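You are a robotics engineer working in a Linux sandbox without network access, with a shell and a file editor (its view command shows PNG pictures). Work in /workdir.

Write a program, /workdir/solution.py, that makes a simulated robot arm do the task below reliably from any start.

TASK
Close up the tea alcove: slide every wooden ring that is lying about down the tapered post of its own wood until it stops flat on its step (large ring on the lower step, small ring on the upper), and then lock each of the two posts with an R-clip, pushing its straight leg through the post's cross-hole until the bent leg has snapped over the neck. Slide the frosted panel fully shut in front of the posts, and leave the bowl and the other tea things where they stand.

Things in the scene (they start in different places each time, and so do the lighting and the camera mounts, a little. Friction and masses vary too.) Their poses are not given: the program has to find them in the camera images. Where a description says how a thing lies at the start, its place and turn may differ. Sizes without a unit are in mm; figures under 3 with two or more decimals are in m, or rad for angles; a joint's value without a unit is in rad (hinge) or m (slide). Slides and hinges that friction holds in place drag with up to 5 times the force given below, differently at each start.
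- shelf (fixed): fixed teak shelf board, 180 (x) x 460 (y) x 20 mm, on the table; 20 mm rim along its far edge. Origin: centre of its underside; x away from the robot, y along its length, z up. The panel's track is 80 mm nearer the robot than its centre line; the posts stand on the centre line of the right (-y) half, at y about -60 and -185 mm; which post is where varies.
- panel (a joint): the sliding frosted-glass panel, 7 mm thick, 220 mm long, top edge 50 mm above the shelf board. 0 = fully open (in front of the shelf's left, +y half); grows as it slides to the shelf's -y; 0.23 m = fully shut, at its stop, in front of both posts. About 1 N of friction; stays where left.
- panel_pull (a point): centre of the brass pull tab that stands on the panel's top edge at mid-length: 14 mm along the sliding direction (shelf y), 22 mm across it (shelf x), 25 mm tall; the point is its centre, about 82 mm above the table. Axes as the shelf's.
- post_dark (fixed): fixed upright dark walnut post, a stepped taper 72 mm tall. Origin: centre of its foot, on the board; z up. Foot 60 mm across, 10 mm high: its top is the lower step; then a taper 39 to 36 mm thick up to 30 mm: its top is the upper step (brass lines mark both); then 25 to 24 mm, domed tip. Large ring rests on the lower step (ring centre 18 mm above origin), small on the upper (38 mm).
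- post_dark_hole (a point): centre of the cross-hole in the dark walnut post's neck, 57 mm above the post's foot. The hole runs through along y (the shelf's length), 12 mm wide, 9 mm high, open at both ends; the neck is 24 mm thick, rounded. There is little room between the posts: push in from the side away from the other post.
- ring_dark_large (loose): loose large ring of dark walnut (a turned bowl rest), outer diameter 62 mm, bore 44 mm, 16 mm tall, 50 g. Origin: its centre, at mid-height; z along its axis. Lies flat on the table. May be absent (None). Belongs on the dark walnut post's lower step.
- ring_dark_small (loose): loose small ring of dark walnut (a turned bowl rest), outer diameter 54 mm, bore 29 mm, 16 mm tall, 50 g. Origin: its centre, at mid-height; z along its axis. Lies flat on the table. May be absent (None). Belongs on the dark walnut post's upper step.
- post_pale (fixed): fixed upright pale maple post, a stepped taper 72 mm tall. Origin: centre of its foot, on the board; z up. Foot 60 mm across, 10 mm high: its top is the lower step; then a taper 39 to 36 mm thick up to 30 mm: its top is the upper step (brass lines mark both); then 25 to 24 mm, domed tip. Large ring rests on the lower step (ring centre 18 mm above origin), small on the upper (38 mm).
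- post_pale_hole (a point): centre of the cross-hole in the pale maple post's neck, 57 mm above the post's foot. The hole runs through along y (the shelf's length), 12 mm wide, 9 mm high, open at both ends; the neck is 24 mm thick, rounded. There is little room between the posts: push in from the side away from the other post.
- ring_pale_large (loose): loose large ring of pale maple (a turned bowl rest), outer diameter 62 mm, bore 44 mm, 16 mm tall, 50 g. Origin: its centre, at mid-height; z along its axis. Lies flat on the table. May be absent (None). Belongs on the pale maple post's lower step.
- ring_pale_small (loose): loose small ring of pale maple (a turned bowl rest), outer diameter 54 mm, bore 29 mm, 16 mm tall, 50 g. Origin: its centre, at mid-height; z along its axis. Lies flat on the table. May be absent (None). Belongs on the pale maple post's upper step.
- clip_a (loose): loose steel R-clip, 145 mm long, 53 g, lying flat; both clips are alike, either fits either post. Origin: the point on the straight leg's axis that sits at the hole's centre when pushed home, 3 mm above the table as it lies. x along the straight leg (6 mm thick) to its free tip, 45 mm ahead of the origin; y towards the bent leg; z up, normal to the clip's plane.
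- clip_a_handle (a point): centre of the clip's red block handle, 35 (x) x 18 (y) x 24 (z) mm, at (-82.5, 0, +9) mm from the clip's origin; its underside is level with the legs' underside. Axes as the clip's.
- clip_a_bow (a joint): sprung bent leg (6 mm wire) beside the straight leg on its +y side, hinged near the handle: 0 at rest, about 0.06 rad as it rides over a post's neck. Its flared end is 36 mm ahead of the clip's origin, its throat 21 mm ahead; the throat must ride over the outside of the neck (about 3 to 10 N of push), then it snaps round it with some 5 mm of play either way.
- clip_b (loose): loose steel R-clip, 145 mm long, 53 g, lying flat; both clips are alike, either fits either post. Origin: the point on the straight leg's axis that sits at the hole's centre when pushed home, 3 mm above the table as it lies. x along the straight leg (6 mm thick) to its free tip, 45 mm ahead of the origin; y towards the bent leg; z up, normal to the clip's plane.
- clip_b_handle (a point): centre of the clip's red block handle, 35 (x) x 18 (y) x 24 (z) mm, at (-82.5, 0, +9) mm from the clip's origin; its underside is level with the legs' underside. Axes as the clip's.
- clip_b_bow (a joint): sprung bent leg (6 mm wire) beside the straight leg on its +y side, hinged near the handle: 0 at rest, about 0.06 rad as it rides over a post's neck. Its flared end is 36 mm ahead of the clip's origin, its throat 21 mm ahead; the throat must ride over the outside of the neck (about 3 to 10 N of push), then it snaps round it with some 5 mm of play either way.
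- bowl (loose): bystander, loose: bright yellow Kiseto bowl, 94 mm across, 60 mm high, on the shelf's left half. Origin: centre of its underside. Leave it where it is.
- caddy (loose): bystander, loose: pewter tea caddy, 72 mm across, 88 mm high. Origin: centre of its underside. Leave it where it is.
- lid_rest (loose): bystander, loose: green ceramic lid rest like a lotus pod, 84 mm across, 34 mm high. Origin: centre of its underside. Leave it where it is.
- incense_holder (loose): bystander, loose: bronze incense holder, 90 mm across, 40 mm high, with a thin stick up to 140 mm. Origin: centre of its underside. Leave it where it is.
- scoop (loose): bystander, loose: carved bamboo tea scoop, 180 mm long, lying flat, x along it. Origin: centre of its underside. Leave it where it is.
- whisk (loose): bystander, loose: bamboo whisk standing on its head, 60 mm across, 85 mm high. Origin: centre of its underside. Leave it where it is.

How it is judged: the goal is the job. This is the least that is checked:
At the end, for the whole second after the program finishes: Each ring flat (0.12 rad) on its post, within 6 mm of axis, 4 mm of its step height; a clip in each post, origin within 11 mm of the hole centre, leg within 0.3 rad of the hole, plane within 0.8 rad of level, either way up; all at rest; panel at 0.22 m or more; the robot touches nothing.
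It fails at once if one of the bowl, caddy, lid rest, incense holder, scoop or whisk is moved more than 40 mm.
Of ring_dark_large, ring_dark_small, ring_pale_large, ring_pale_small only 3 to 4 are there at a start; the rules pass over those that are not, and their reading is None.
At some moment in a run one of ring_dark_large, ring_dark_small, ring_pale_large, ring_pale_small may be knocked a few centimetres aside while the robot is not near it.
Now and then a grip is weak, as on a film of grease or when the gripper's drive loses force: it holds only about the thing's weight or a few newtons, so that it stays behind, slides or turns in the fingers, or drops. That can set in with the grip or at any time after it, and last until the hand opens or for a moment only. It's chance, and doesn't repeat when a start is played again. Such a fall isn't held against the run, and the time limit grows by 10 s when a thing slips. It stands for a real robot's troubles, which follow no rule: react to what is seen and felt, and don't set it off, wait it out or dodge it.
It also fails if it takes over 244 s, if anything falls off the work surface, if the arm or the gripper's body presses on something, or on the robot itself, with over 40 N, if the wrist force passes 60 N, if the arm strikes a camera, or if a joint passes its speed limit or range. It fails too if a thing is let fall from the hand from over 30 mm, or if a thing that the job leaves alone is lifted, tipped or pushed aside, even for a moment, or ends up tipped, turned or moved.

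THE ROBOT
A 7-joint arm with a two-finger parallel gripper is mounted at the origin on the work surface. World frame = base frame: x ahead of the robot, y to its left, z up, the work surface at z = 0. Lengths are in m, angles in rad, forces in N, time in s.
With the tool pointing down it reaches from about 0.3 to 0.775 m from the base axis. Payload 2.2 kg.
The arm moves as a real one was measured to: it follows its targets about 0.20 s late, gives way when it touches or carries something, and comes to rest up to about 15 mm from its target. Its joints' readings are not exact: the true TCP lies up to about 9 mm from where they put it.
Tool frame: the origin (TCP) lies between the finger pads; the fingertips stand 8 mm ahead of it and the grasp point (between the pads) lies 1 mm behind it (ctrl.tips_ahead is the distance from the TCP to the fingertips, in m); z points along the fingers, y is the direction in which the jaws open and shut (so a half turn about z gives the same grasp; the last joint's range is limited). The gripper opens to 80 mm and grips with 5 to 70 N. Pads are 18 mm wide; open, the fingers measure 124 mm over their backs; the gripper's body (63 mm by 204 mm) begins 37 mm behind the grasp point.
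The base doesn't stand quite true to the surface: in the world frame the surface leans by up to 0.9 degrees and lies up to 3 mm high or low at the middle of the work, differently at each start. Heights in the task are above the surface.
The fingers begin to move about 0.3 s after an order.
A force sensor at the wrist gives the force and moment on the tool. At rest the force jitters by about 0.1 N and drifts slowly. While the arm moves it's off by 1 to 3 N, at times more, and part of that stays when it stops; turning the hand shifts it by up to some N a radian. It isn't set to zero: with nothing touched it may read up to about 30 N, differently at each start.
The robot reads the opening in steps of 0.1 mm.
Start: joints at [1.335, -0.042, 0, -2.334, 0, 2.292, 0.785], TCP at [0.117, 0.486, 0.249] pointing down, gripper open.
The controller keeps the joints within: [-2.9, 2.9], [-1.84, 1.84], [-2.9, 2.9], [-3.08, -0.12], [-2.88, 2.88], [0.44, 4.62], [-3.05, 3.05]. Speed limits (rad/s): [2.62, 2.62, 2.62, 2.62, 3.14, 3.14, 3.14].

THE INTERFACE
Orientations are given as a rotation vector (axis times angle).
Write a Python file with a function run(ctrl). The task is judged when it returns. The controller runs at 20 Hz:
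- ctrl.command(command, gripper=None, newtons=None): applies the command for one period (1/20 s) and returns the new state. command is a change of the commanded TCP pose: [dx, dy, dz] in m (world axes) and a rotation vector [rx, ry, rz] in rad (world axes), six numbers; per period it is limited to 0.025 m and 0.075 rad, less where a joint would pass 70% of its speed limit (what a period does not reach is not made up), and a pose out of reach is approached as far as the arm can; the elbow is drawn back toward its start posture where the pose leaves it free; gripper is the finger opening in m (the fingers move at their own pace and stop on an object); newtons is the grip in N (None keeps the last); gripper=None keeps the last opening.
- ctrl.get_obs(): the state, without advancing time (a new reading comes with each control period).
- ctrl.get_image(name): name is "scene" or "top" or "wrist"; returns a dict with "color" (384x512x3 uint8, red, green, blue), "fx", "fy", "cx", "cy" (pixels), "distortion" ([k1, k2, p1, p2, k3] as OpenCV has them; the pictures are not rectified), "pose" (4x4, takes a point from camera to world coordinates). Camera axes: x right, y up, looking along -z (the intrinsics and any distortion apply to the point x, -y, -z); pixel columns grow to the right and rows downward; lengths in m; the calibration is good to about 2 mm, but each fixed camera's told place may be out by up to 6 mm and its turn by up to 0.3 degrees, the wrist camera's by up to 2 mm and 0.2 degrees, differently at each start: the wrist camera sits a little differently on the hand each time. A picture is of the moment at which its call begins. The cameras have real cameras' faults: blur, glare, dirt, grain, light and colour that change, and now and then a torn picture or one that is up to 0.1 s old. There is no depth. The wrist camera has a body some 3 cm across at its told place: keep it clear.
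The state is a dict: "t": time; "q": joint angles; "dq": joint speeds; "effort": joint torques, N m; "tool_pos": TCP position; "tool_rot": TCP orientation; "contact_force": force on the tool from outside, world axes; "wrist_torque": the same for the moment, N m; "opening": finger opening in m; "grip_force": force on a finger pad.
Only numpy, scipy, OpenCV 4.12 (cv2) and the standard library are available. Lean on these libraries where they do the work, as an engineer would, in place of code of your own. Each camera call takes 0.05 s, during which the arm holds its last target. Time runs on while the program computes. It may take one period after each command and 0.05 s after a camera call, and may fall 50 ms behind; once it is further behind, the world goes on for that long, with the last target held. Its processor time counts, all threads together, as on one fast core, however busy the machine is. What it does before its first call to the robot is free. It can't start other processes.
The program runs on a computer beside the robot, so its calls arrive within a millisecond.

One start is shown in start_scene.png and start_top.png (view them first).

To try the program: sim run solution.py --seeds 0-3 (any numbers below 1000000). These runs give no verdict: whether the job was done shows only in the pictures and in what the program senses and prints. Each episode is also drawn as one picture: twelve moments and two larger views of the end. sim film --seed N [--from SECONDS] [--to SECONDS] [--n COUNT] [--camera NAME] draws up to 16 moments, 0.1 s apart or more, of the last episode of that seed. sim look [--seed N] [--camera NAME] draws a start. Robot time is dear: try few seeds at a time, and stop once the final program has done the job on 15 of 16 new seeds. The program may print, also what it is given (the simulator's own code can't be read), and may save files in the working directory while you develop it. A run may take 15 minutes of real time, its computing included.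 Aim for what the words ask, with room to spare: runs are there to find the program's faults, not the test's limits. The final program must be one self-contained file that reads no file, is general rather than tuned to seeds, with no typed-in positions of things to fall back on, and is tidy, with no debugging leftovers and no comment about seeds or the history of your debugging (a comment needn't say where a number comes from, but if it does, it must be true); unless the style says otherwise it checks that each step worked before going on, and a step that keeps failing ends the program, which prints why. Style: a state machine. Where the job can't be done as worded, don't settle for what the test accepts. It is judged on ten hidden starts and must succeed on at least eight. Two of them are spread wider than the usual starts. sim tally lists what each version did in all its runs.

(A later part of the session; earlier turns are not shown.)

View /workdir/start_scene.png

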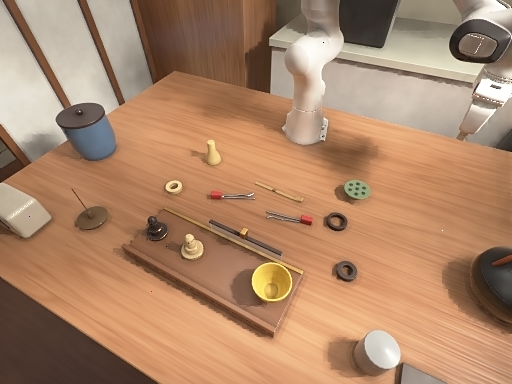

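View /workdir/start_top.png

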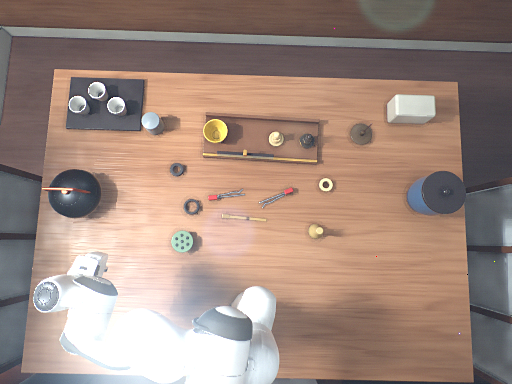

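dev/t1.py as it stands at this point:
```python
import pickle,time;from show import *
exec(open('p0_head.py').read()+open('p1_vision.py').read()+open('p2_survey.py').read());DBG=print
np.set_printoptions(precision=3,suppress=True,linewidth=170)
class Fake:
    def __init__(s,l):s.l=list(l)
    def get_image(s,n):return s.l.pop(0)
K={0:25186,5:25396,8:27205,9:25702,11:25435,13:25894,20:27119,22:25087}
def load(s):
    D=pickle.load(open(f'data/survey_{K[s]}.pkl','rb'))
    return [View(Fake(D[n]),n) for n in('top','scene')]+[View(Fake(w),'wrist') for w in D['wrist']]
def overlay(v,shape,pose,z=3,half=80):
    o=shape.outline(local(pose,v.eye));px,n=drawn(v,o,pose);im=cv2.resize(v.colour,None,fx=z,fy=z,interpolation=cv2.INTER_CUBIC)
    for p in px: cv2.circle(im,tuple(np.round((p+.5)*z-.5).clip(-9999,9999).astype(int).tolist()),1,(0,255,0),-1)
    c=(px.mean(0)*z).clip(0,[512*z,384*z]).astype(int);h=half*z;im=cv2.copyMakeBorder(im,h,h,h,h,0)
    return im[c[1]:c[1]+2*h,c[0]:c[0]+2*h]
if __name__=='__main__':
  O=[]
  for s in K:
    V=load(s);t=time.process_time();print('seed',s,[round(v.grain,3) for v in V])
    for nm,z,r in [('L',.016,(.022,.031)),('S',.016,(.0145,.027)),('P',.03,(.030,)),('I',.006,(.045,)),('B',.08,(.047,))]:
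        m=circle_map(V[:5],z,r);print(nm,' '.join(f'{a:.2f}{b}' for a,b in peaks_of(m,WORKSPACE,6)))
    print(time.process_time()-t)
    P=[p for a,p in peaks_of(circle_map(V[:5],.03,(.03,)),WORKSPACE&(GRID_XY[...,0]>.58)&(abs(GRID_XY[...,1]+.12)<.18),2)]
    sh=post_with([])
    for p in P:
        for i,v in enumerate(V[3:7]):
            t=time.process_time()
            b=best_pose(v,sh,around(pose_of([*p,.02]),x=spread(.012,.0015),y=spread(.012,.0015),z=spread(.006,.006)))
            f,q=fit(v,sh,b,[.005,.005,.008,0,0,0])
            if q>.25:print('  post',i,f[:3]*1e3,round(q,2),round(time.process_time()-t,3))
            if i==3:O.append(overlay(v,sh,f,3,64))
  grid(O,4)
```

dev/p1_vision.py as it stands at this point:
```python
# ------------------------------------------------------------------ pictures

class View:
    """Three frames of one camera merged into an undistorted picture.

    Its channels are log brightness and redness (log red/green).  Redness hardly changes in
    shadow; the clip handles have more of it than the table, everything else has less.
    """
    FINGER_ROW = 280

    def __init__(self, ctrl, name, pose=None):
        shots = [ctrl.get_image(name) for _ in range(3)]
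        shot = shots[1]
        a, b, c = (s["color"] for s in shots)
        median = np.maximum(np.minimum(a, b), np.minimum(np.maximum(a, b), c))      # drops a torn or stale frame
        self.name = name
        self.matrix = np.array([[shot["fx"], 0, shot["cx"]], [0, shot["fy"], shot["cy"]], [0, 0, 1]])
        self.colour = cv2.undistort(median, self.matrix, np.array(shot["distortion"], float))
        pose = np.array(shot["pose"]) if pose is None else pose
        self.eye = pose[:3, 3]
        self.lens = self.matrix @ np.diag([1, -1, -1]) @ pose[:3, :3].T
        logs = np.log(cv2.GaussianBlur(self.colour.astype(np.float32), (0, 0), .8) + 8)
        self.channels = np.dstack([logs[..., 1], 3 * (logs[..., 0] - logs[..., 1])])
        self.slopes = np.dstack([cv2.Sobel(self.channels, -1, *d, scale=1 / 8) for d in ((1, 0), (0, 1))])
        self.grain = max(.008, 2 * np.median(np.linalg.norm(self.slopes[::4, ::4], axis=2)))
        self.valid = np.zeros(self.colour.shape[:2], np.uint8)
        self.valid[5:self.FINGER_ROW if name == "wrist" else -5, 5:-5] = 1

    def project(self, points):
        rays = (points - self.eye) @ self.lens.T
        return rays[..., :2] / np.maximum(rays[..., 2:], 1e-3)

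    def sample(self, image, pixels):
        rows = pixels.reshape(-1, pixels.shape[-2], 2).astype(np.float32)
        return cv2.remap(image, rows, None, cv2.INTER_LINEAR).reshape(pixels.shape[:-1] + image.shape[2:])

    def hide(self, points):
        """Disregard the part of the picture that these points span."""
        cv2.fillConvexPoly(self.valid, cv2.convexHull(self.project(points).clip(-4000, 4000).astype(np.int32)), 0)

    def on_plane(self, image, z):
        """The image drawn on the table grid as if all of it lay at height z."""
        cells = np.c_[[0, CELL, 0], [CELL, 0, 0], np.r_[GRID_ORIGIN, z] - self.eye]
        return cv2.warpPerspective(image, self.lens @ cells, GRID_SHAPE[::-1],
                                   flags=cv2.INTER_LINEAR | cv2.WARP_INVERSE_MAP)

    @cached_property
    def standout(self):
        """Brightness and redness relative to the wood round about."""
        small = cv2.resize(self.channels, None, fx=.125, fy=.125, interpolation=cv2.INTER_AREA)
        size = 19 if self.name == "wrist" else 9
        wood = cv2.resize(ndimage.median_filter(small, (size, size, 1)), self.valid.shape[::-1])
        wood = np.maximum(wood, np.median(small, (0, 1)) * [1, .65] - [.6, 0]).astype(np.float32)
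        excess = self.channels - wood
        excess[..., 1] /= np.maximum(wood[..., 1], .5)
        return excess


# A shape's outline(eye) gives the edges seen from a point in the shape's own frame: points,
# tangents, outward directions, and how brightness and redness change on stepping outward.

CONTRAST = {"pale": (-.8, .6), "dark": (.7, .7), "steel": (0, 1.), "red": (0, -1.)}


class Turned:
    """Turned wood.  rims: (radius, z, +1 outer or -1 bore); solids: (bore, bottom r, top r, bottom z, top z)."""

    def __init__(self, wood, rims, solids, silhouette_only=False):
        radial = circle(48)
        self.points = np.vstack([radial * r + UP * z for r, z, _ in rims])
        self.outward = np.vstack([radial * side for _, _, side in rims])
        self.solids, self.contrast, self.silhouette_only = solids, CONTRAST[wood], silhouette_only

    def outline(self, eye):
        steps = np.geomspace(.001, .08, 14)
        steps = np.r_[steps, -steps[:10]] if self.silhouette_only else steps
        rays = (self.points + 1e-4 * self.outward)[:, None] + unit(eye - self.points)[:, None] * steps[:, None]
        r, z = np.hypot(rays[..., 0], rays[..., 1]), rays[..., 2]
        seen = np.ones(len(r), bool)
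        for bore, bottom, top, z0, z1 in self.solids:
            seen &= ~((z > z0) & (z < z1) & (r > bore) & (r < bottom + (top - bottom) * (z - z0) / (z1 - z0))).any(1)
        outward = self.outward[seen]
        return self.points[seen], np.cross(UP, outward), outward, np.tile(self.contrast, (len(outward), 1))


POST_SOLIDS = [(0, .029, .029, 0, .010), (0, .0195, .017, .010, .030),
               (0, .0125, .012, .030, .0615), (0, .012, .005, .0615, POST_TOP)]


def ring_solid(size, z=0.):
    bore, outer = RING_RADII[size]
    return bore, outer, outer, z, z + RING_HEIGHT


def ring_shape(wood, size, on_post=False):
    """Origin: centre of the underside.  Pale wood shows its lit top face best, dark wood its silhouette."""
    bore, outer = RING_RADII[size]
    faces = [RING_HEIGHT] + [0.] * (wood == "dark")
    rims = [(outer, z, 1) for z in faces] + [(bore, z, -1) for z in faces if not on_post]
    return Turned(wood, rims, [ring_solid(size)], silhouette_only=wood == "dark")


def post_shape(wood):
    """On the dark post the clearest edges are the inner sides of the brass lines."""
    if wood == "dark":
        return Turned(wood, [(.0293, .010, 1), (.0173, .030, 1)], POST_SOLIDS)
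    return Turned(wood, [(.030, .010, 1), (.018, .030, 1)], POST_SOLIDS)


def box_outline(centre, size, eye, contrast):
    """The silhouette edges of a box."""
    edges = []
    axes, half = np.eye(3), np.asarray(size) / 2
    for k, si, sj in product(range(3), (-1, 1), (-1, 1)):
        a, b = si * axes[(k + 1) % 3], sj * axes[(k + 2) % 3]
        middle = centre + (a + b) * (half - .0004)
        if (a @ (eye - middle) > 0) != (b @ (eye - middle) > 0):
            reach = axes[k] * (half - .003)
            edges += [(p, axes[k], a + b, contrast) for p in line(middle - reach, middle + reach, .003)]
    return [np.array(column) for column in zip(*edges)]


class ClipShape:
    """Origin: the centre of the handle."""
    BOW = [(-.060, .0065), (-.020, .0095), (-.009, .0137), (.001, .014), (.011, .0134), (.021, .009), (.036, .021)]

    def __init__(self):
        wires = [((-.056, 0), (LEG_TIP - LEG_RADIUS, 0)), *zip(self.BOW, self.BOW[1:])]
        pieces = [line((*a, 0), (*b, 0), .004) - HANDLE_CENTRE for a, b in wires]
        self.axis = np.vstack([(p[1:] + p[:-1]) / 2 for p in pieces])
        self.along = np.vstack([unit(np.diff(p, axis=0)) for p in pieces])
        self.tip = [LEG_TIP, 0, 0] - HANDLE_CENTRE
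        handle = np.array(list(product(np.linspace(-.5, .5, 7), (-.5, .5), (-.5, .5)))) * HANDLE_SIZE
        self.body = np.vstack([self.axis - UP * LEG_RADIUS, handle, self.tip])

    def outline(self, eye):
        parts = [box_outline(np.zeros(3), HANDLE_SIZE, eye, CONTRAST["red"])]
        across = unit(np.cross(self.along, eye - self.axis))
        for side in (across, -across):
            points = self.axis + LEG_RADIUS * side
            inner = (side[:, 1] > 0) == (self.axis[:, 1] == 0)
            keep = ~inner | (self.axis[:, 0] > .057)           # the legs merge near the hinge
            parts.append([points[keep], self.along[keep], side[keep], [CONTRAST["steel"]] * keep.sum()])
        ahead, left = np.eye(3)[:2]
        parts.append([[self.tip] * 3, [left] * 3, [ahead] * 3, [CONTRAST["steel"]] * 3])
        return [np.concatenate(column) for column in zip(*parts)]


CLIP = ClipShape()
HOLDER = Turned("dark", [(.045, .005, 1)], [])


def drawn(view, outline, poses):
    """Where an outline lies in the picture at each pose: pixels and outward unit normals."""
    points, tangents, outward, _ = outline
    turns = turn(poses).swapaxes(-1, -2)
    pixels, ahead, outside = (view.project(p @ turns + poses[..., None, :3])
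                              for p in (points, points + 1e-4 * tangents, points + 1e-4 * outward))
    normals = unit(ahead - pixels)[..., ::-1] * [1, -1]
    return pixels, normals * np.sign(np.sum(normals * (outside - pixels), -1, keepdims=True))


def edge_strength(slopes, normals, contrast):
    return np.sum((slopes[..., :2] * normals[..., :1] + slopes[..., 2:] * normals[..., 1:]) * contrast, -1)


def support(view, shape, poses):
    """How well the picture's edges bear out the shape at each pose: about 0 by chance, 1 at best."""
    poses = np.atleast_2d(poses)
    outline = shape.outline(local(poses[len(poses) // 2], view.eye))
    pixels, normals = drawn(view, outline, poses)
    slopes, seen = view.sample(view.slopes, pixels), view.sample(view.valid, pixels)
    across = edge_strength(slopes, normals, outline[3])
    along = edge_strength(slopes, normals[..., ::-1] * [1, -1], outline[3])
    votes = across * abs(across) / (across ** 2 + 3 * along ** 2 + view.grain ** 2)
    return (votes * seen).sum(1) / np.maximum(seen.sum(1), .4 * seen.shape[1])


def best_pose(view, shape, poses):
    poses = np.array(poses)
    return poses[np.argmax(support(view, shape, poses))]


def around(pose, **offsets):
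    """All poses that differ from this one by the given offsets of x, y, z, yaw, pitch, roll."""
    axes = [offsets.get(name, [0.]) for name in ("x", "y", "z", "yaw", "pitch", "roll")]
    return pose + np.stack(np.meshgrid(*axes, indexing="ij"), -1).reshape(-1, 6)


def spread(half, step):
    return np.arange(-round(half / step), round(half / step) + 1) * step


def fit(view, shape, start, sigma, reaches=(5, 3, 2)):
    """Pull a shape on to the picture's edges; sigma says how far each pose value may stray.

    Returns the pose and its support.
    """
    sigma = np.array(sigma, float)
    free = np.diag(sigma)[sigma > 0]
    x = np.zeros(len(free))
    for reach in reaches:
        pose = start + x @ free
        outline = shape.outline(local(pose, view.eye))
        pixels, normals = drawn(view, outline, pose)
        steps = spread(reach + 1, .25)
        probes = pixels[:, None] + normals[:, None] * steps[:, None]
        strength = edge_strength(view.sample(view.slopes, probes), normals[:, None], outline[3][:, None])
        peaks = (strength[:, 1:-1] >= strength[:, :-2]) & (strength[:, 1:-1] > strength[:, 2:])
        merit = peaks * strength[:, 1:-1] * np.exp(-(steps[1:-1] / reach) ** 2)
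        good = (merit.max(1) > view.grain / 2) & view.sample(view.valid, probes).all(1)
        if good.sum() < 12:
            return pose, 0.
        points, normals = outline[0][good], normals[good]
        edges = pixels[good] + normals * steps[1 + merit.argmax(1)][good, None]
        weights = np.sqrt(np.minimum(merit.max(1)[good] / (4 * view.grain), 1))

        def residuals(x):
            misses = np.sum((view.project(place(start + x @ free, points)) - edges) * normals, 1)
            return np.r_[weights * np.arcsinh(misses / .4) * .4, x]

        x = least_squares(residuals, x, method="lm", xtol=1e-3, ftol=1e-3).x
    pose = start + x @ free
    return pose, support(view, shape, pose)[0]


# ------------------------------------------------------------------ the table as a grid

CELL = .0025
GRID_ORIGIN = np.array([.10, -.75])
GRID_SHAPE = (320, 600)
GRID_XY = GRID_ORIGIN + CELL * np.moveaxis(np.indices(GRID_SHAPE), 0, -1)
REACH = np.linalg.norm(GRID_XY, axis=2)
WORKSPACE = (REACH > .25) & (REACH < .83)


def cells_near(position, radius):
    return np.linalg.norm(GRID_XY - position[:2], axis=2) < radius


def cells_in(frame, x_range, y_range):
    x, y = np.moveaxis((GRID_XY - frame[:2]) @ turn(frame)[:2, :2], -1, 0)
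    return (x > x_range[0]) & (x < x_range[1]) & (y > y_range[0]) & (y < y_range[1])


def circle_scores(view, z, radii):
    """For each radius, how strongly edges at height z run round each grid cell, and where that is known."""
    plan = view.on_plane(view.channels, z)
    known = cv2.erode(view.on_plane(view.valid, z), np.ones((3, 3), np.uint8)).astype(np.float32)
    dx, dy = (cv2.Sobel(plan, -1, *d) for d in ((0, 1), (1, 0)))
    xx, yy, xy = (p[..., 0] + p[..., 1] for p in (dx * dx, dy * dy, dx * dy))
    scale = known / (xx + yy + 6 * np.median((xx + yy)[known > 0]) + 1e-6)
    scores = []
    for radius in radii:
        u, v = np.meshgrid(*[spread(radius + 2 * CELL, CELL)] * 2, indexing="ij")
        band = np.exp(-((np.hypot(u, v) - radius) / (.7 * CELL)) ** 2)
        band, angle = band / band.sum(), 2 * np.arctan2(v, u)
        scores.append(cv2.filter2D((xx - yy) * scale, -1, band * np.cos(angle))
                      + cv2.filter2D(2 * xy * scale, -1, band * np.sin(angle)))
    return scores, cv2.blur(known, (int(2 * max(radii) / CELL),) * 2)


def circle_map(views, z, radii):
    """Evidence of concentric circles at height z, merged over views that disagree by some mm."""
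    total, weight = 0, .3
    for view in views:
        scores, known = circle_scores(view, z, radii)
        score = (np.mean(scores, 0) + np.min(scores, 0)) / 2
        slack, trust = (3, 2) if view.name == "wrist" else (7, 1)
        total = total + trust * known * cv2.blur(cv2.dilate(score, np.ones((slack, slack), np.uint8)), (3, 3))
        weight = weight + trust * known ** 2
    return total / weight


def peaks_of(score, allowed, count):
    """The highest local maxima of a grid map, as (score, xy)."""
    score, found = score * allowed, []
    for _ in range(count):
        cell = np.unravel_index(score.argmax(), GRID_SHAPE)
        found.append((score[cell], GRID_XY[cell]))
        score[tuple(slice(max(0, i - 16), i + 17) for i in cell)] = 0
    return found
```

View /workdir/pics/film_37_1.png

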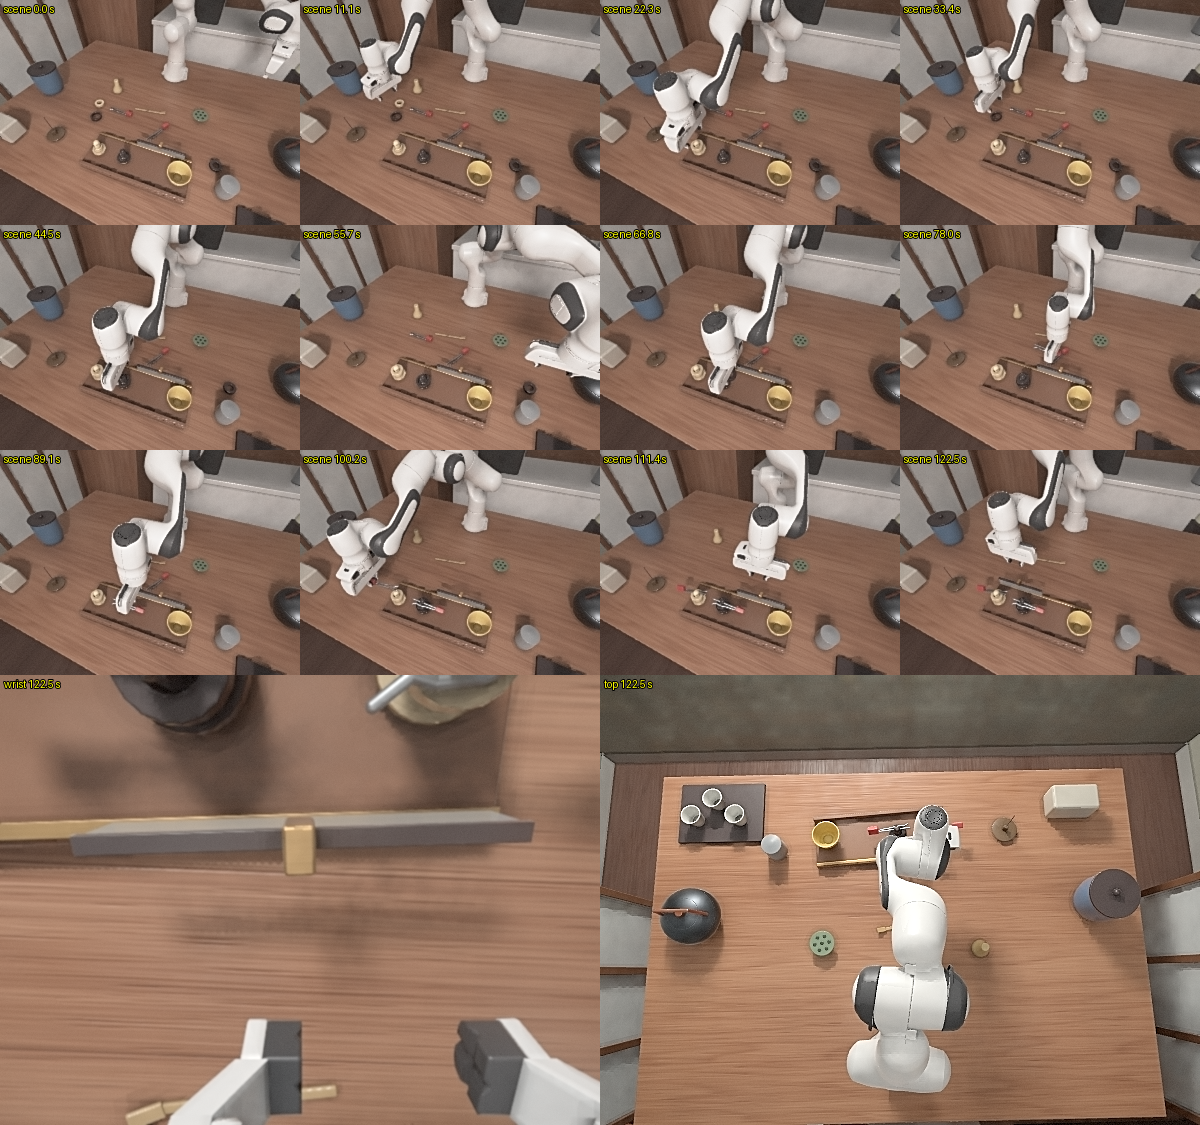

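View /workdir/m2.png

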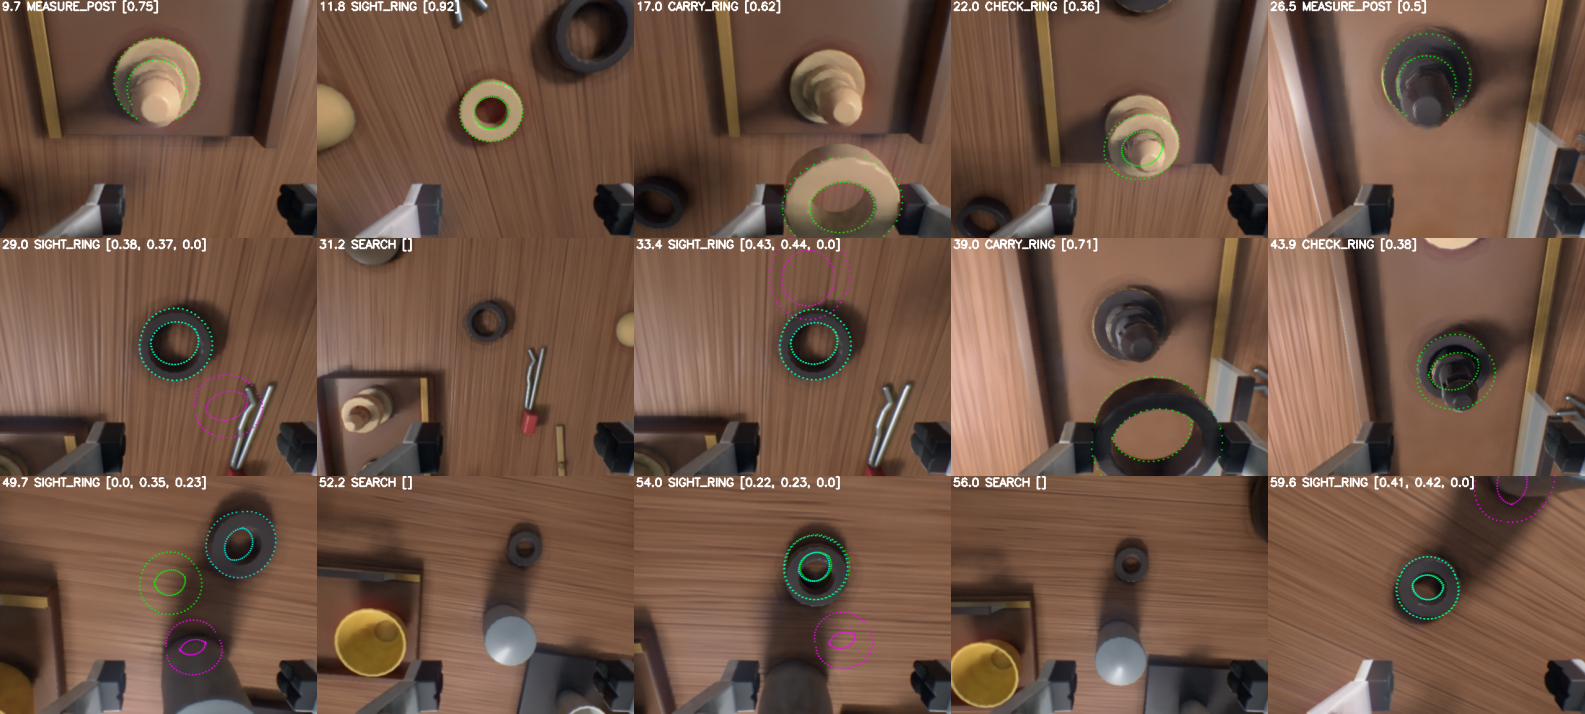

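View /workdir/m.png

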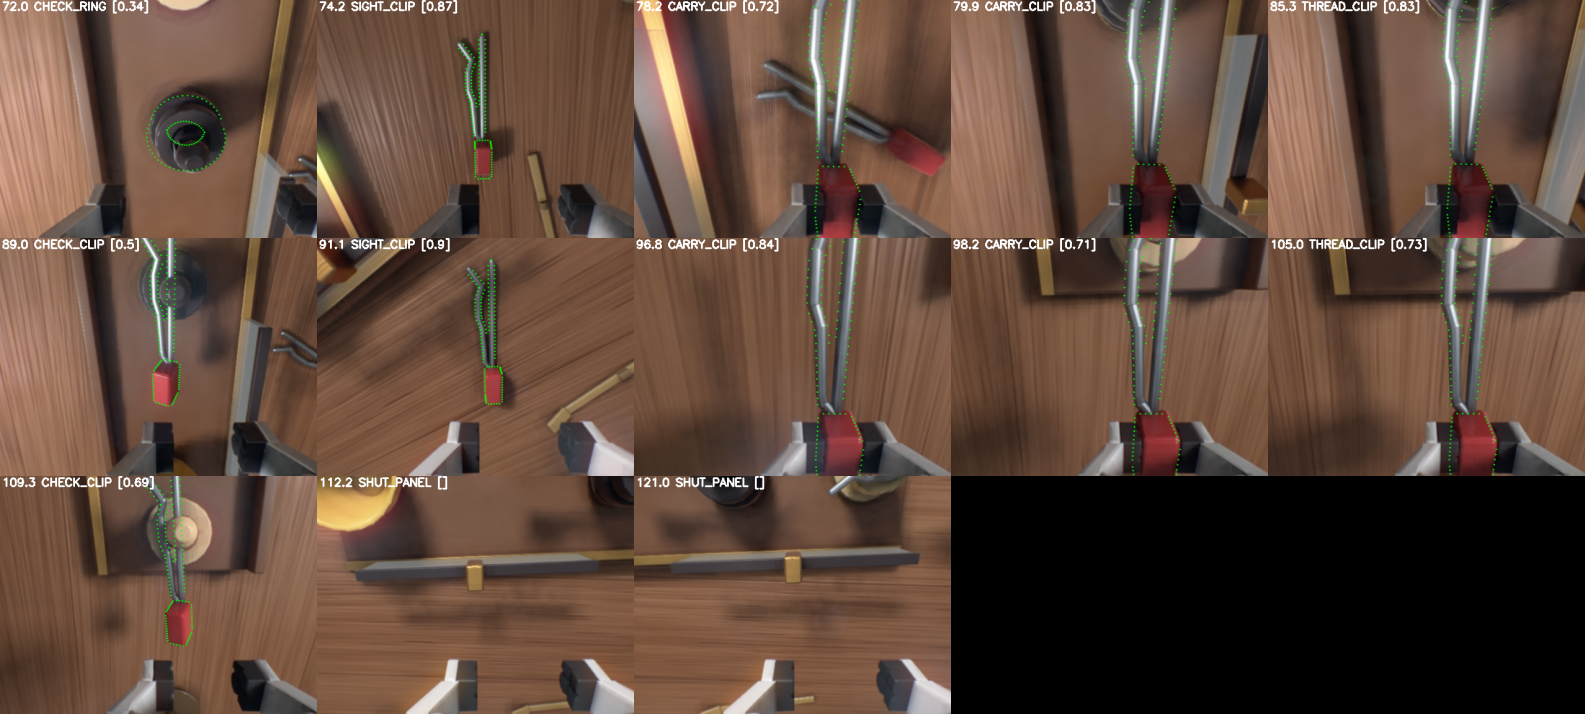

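```bash
cd /workdir/dev; python3 - <<'E'
s=open('p1_vision.py').read()
s=s.replace('''# tangents, outward directions, and how brightness and redness change on stepping outward.

CONTRAST = {"pale": (-.8, .6), "dark": (.7, .7), "steel": (0, 1.), "red": (0, -1.)}''','''# tangents, outward directions, and what marks each edge on stepping outward: the weights of
# a rise in brightness, a rise in redness, and a change in brightness either way.

CONTRAST = {"pale": (-.8, .6, 0), "dark": (.25, 1., .45), "steel": (0, 1., 0), "red": (0, -1., 0)}''')
s=s.replace('''    return np.sum((slopes[..., :2] * normals[..., :1] + slopes[..., 2:] * normals[..., 1:]) * contrast, -1)''','''    brighter, redder = (slopes[..., k] * normals[..., 0] + slopes[..., k + 2] * normals[..., 1] for k in (0, 1))
    return brighter * contrast[..., 0] + redder * contrast[..., 1] + abs(brighter) * contrast[..., 2]''')
s=s.replace('''    Returns the pose and its support.
''','''    Blur makes things look a little fatter or thinner, so that is fitted too.  Returns the pose
    and its support.
''').replace('''    free = np.diag(sigma)[sigma > 0]
''','''    free = np.vstack([np.diag(sigma)[sigma > 0], np.zeros(6)])
''').replace("- edges) * normals, 1)\n","- edges) * normals, 1) + .5 * x[-1]\n")
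open('p1_vision.py','w').write(s)
E
cat > t4.py <<'E'
from t1 import *
np.set_printoptions(precision=4,legacy='1.25')
def rv(v):
    w=View.__new__(View);m=v['matrix']
    im=dict(color=v['color'],fx=m[0,0],fy=m[1,1],cx=m[0,2],cy=m[1,2],distortion=np.zeros(5),pose=np.eye(4))
    w.__init__(Fake([im]*3),v['name']);w.eye=v['eye'];w.lens=v['lens'];return w
def at(s,t,C={}):
    if s not in C:C[s]=pickle.load(open(f'data/s{s}.pkl','rb'))
    return rv(min(C[s][2],key=lambda v:abs(v['t']-t)))
if __name__=='__main__':
  O=[]
  for c in [(.7,.7,0),(.25,1,.45),(0,1,.5),(0,1,0),(.2,1.5,.3)]:
    CONTRAST['dark']=c;print(c)
    for t,size,p in [(29,'large',(.546,-.281)),(33.4,'large',(.546,-.281)),(49.7,'small',(.535,.429)),(54,'small',(.531,.428)),(59.6,'small',(.5315,.43)),(59.6,'large',(.5315,.43))]:
        v=at(1,t);sh=ring_shape('dark',size);b=best_pose(v,sh,around(pose_of([*p,0]),x=spread(.01,.001),y=spread(.01,.001)))
        f,q=fit(v,sh,b,[.004,.004,.008,0,0,0],(6,4,2));print('  ',t,f[:3],round(q,2),round(v.grain,3))
        if c==(.25,1,.45):O.append(overlay(v,sh,f,3,80))
  for t,p in[(74.2,[0.4622,-0.121,0.012,-1.6625,0,0]),(91.1,[0.4581,0.0978,0.012,-0.5005,0,0])]:
    v=at(1,t);b=best_pose(v,CLIP,around(np.array(p),x=spread(.006,.002),y=spread(.006,.002)));f,q=fit(v,CLIP,b,[.004,.004,.008,.05,.01,.01],(6,4,2));print(f,q);O.append(overlay(v,CLIP,f,2,130))
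  for t in(78.2,79.9,85.3,96.8,98.2,105):
    v=at(1,t);v.valid[5:-5,5:-5]=1
    for s in(-1,1):v.hide(finger_points(.017,s))
    b=best_pose(v,CLIP,around(pose_of([-.006,0,-.007]),x=spread(.006,.001),y=spread(.003,.001),z=spread(.004,.002)));f,q=fit(v,CLIP,b,[.004,.002,.002,.003,.03,.003]);print(f,q,place(f,CLIP.tip))
  O.append(overlay(v,CLIP,f,1,240))
  grid(O,3)
E
python3 t4.py
```

View /workdir/m.png

```text
(0.7, 0.7, 0)
   29 [ 0.5459 -0.2814 -0.0006] 0.37 0.046
   33.4 [ 0.5458 -0.2809 -0.0023] 0.42 0.039
   49.7 [ 0.5378  0.4276 -0.0018] 0.34 0.032
   54 [ 0.5225  0.4289 -0.004 ] 0.31 0.039
   59.6 [ 0.5312  0.4298 -0.0032] 0.41 0.039
   59.6 [ 0.5321  0.4265 -0.0035] 0.22 0.039
(0.25, 1, 0.45)
   29 [ 0.5461 -0.2811 -0.0015] 0.69 0.046
   33.4 [ 0.546  -0.2808 -0.0023] 0.71 0.039
   49.7 [ 0.5382  0.4293 -0.0045] 0.7 0.032
   54 [ 0.5379  0.4278 -0.0022] 0.58 0.039
   59.6 [ 0.5336  0.4302 -0.0002] 0.77 0.039
   59.6 [0.5268 0.4269 0.0001] 0.35 0.039
(0, 1, 0.5)
   29 [ 0.5462 -0.281  -0.0019] 0.69 0.046
   33.4 [ 0.5462 -0.2807 -0.0022] 0.7 0.039
   49.7 [ 0.5383  0.4293 -0.0046] 0.71 0.032
   54 [ 0.5379  0.4279 -0.0024] 0.64 0.039
   59.6 [ 0.5336  0.4301 -0.0007] 0.82 0.039
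   59.6 [0.5269 0.4264 0.0006] 0.35 0.039
(0, 1, 0)
   29 [ 0.5463 -0.281  -0.0022] 0.58 0.046
   33.4 [ 0.546  -0.2805 -0.0031] 0.58 0.039
   49.7 [ 0.5382  0.4291 -0.0043] 0.61 0.032
   54 [ 0.538   0.4276 -0.0022] 0.5 0.039
   59.6 [ 0.5334  0.4302 -0.0012] 0.71 0.039
   59.6 [0.5269 0.4262 0.0001] 0.24 0.039
(0.2, 1.5, 0.3)
   29 [ 0.5462 -0.2811 -0.0017] 0.69 0.046
   33.4 [ 0.546  -0.2807 -0.0026] 0.69 0.039
   49.7 [ 0.5383  0.4292 -0.0044] 0.69 0.032
   54 [ 0.5379  0.4277 -0.0021] 0.55 0.039
   59.6 [ 0.5335  0.4302 -0.0008] 0.79 0.039
   59.6 [0.527  0.4265 0.0007] 0.35 0.039
[ 0.4624 -0.121   0.0181 -1.6638 -0.0008  0.0046] 0.8666296015758324
[ 0.4582  0.0977  0.0118 -0.5011  0.      0.0054] 0.9017884820494992
[-0.0089  0.0009 -0.0097 -0.0018 -0.0277  0.    ] 0.6557620372902425 [ 0.1188  0.0006 -0.0151]
[-0.0094  0.0018 -0.0094 -0.0014 -0.0396 -0.0001] 0.6066453644018656 [ 0.1184  0.0016 -0.0134]
[-0.008   0.002  -0.0068 -0.0017 -0.0374  0.0001] 0.6536037736170813 [ 0.1198  0.0018 -0.0111]
[-0.0121  0.0015 -0.0048 -0.0012 -0.0164  0.0002] 0.8297627462235293 [ 0.1156  0.0013 -0.0117]
[-0.0121  0.0015 -0.0053 -0.0017 -0.0216  0.0002] 0.704354393770861 [ 0.1155  0.0013 -0.0116]
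[-0.009   0.0021 -0.0034 -0.0016 -0.0247  0.0001] 0.7590115081031075 [ 0.1187  0.0019 -0.0092]
```

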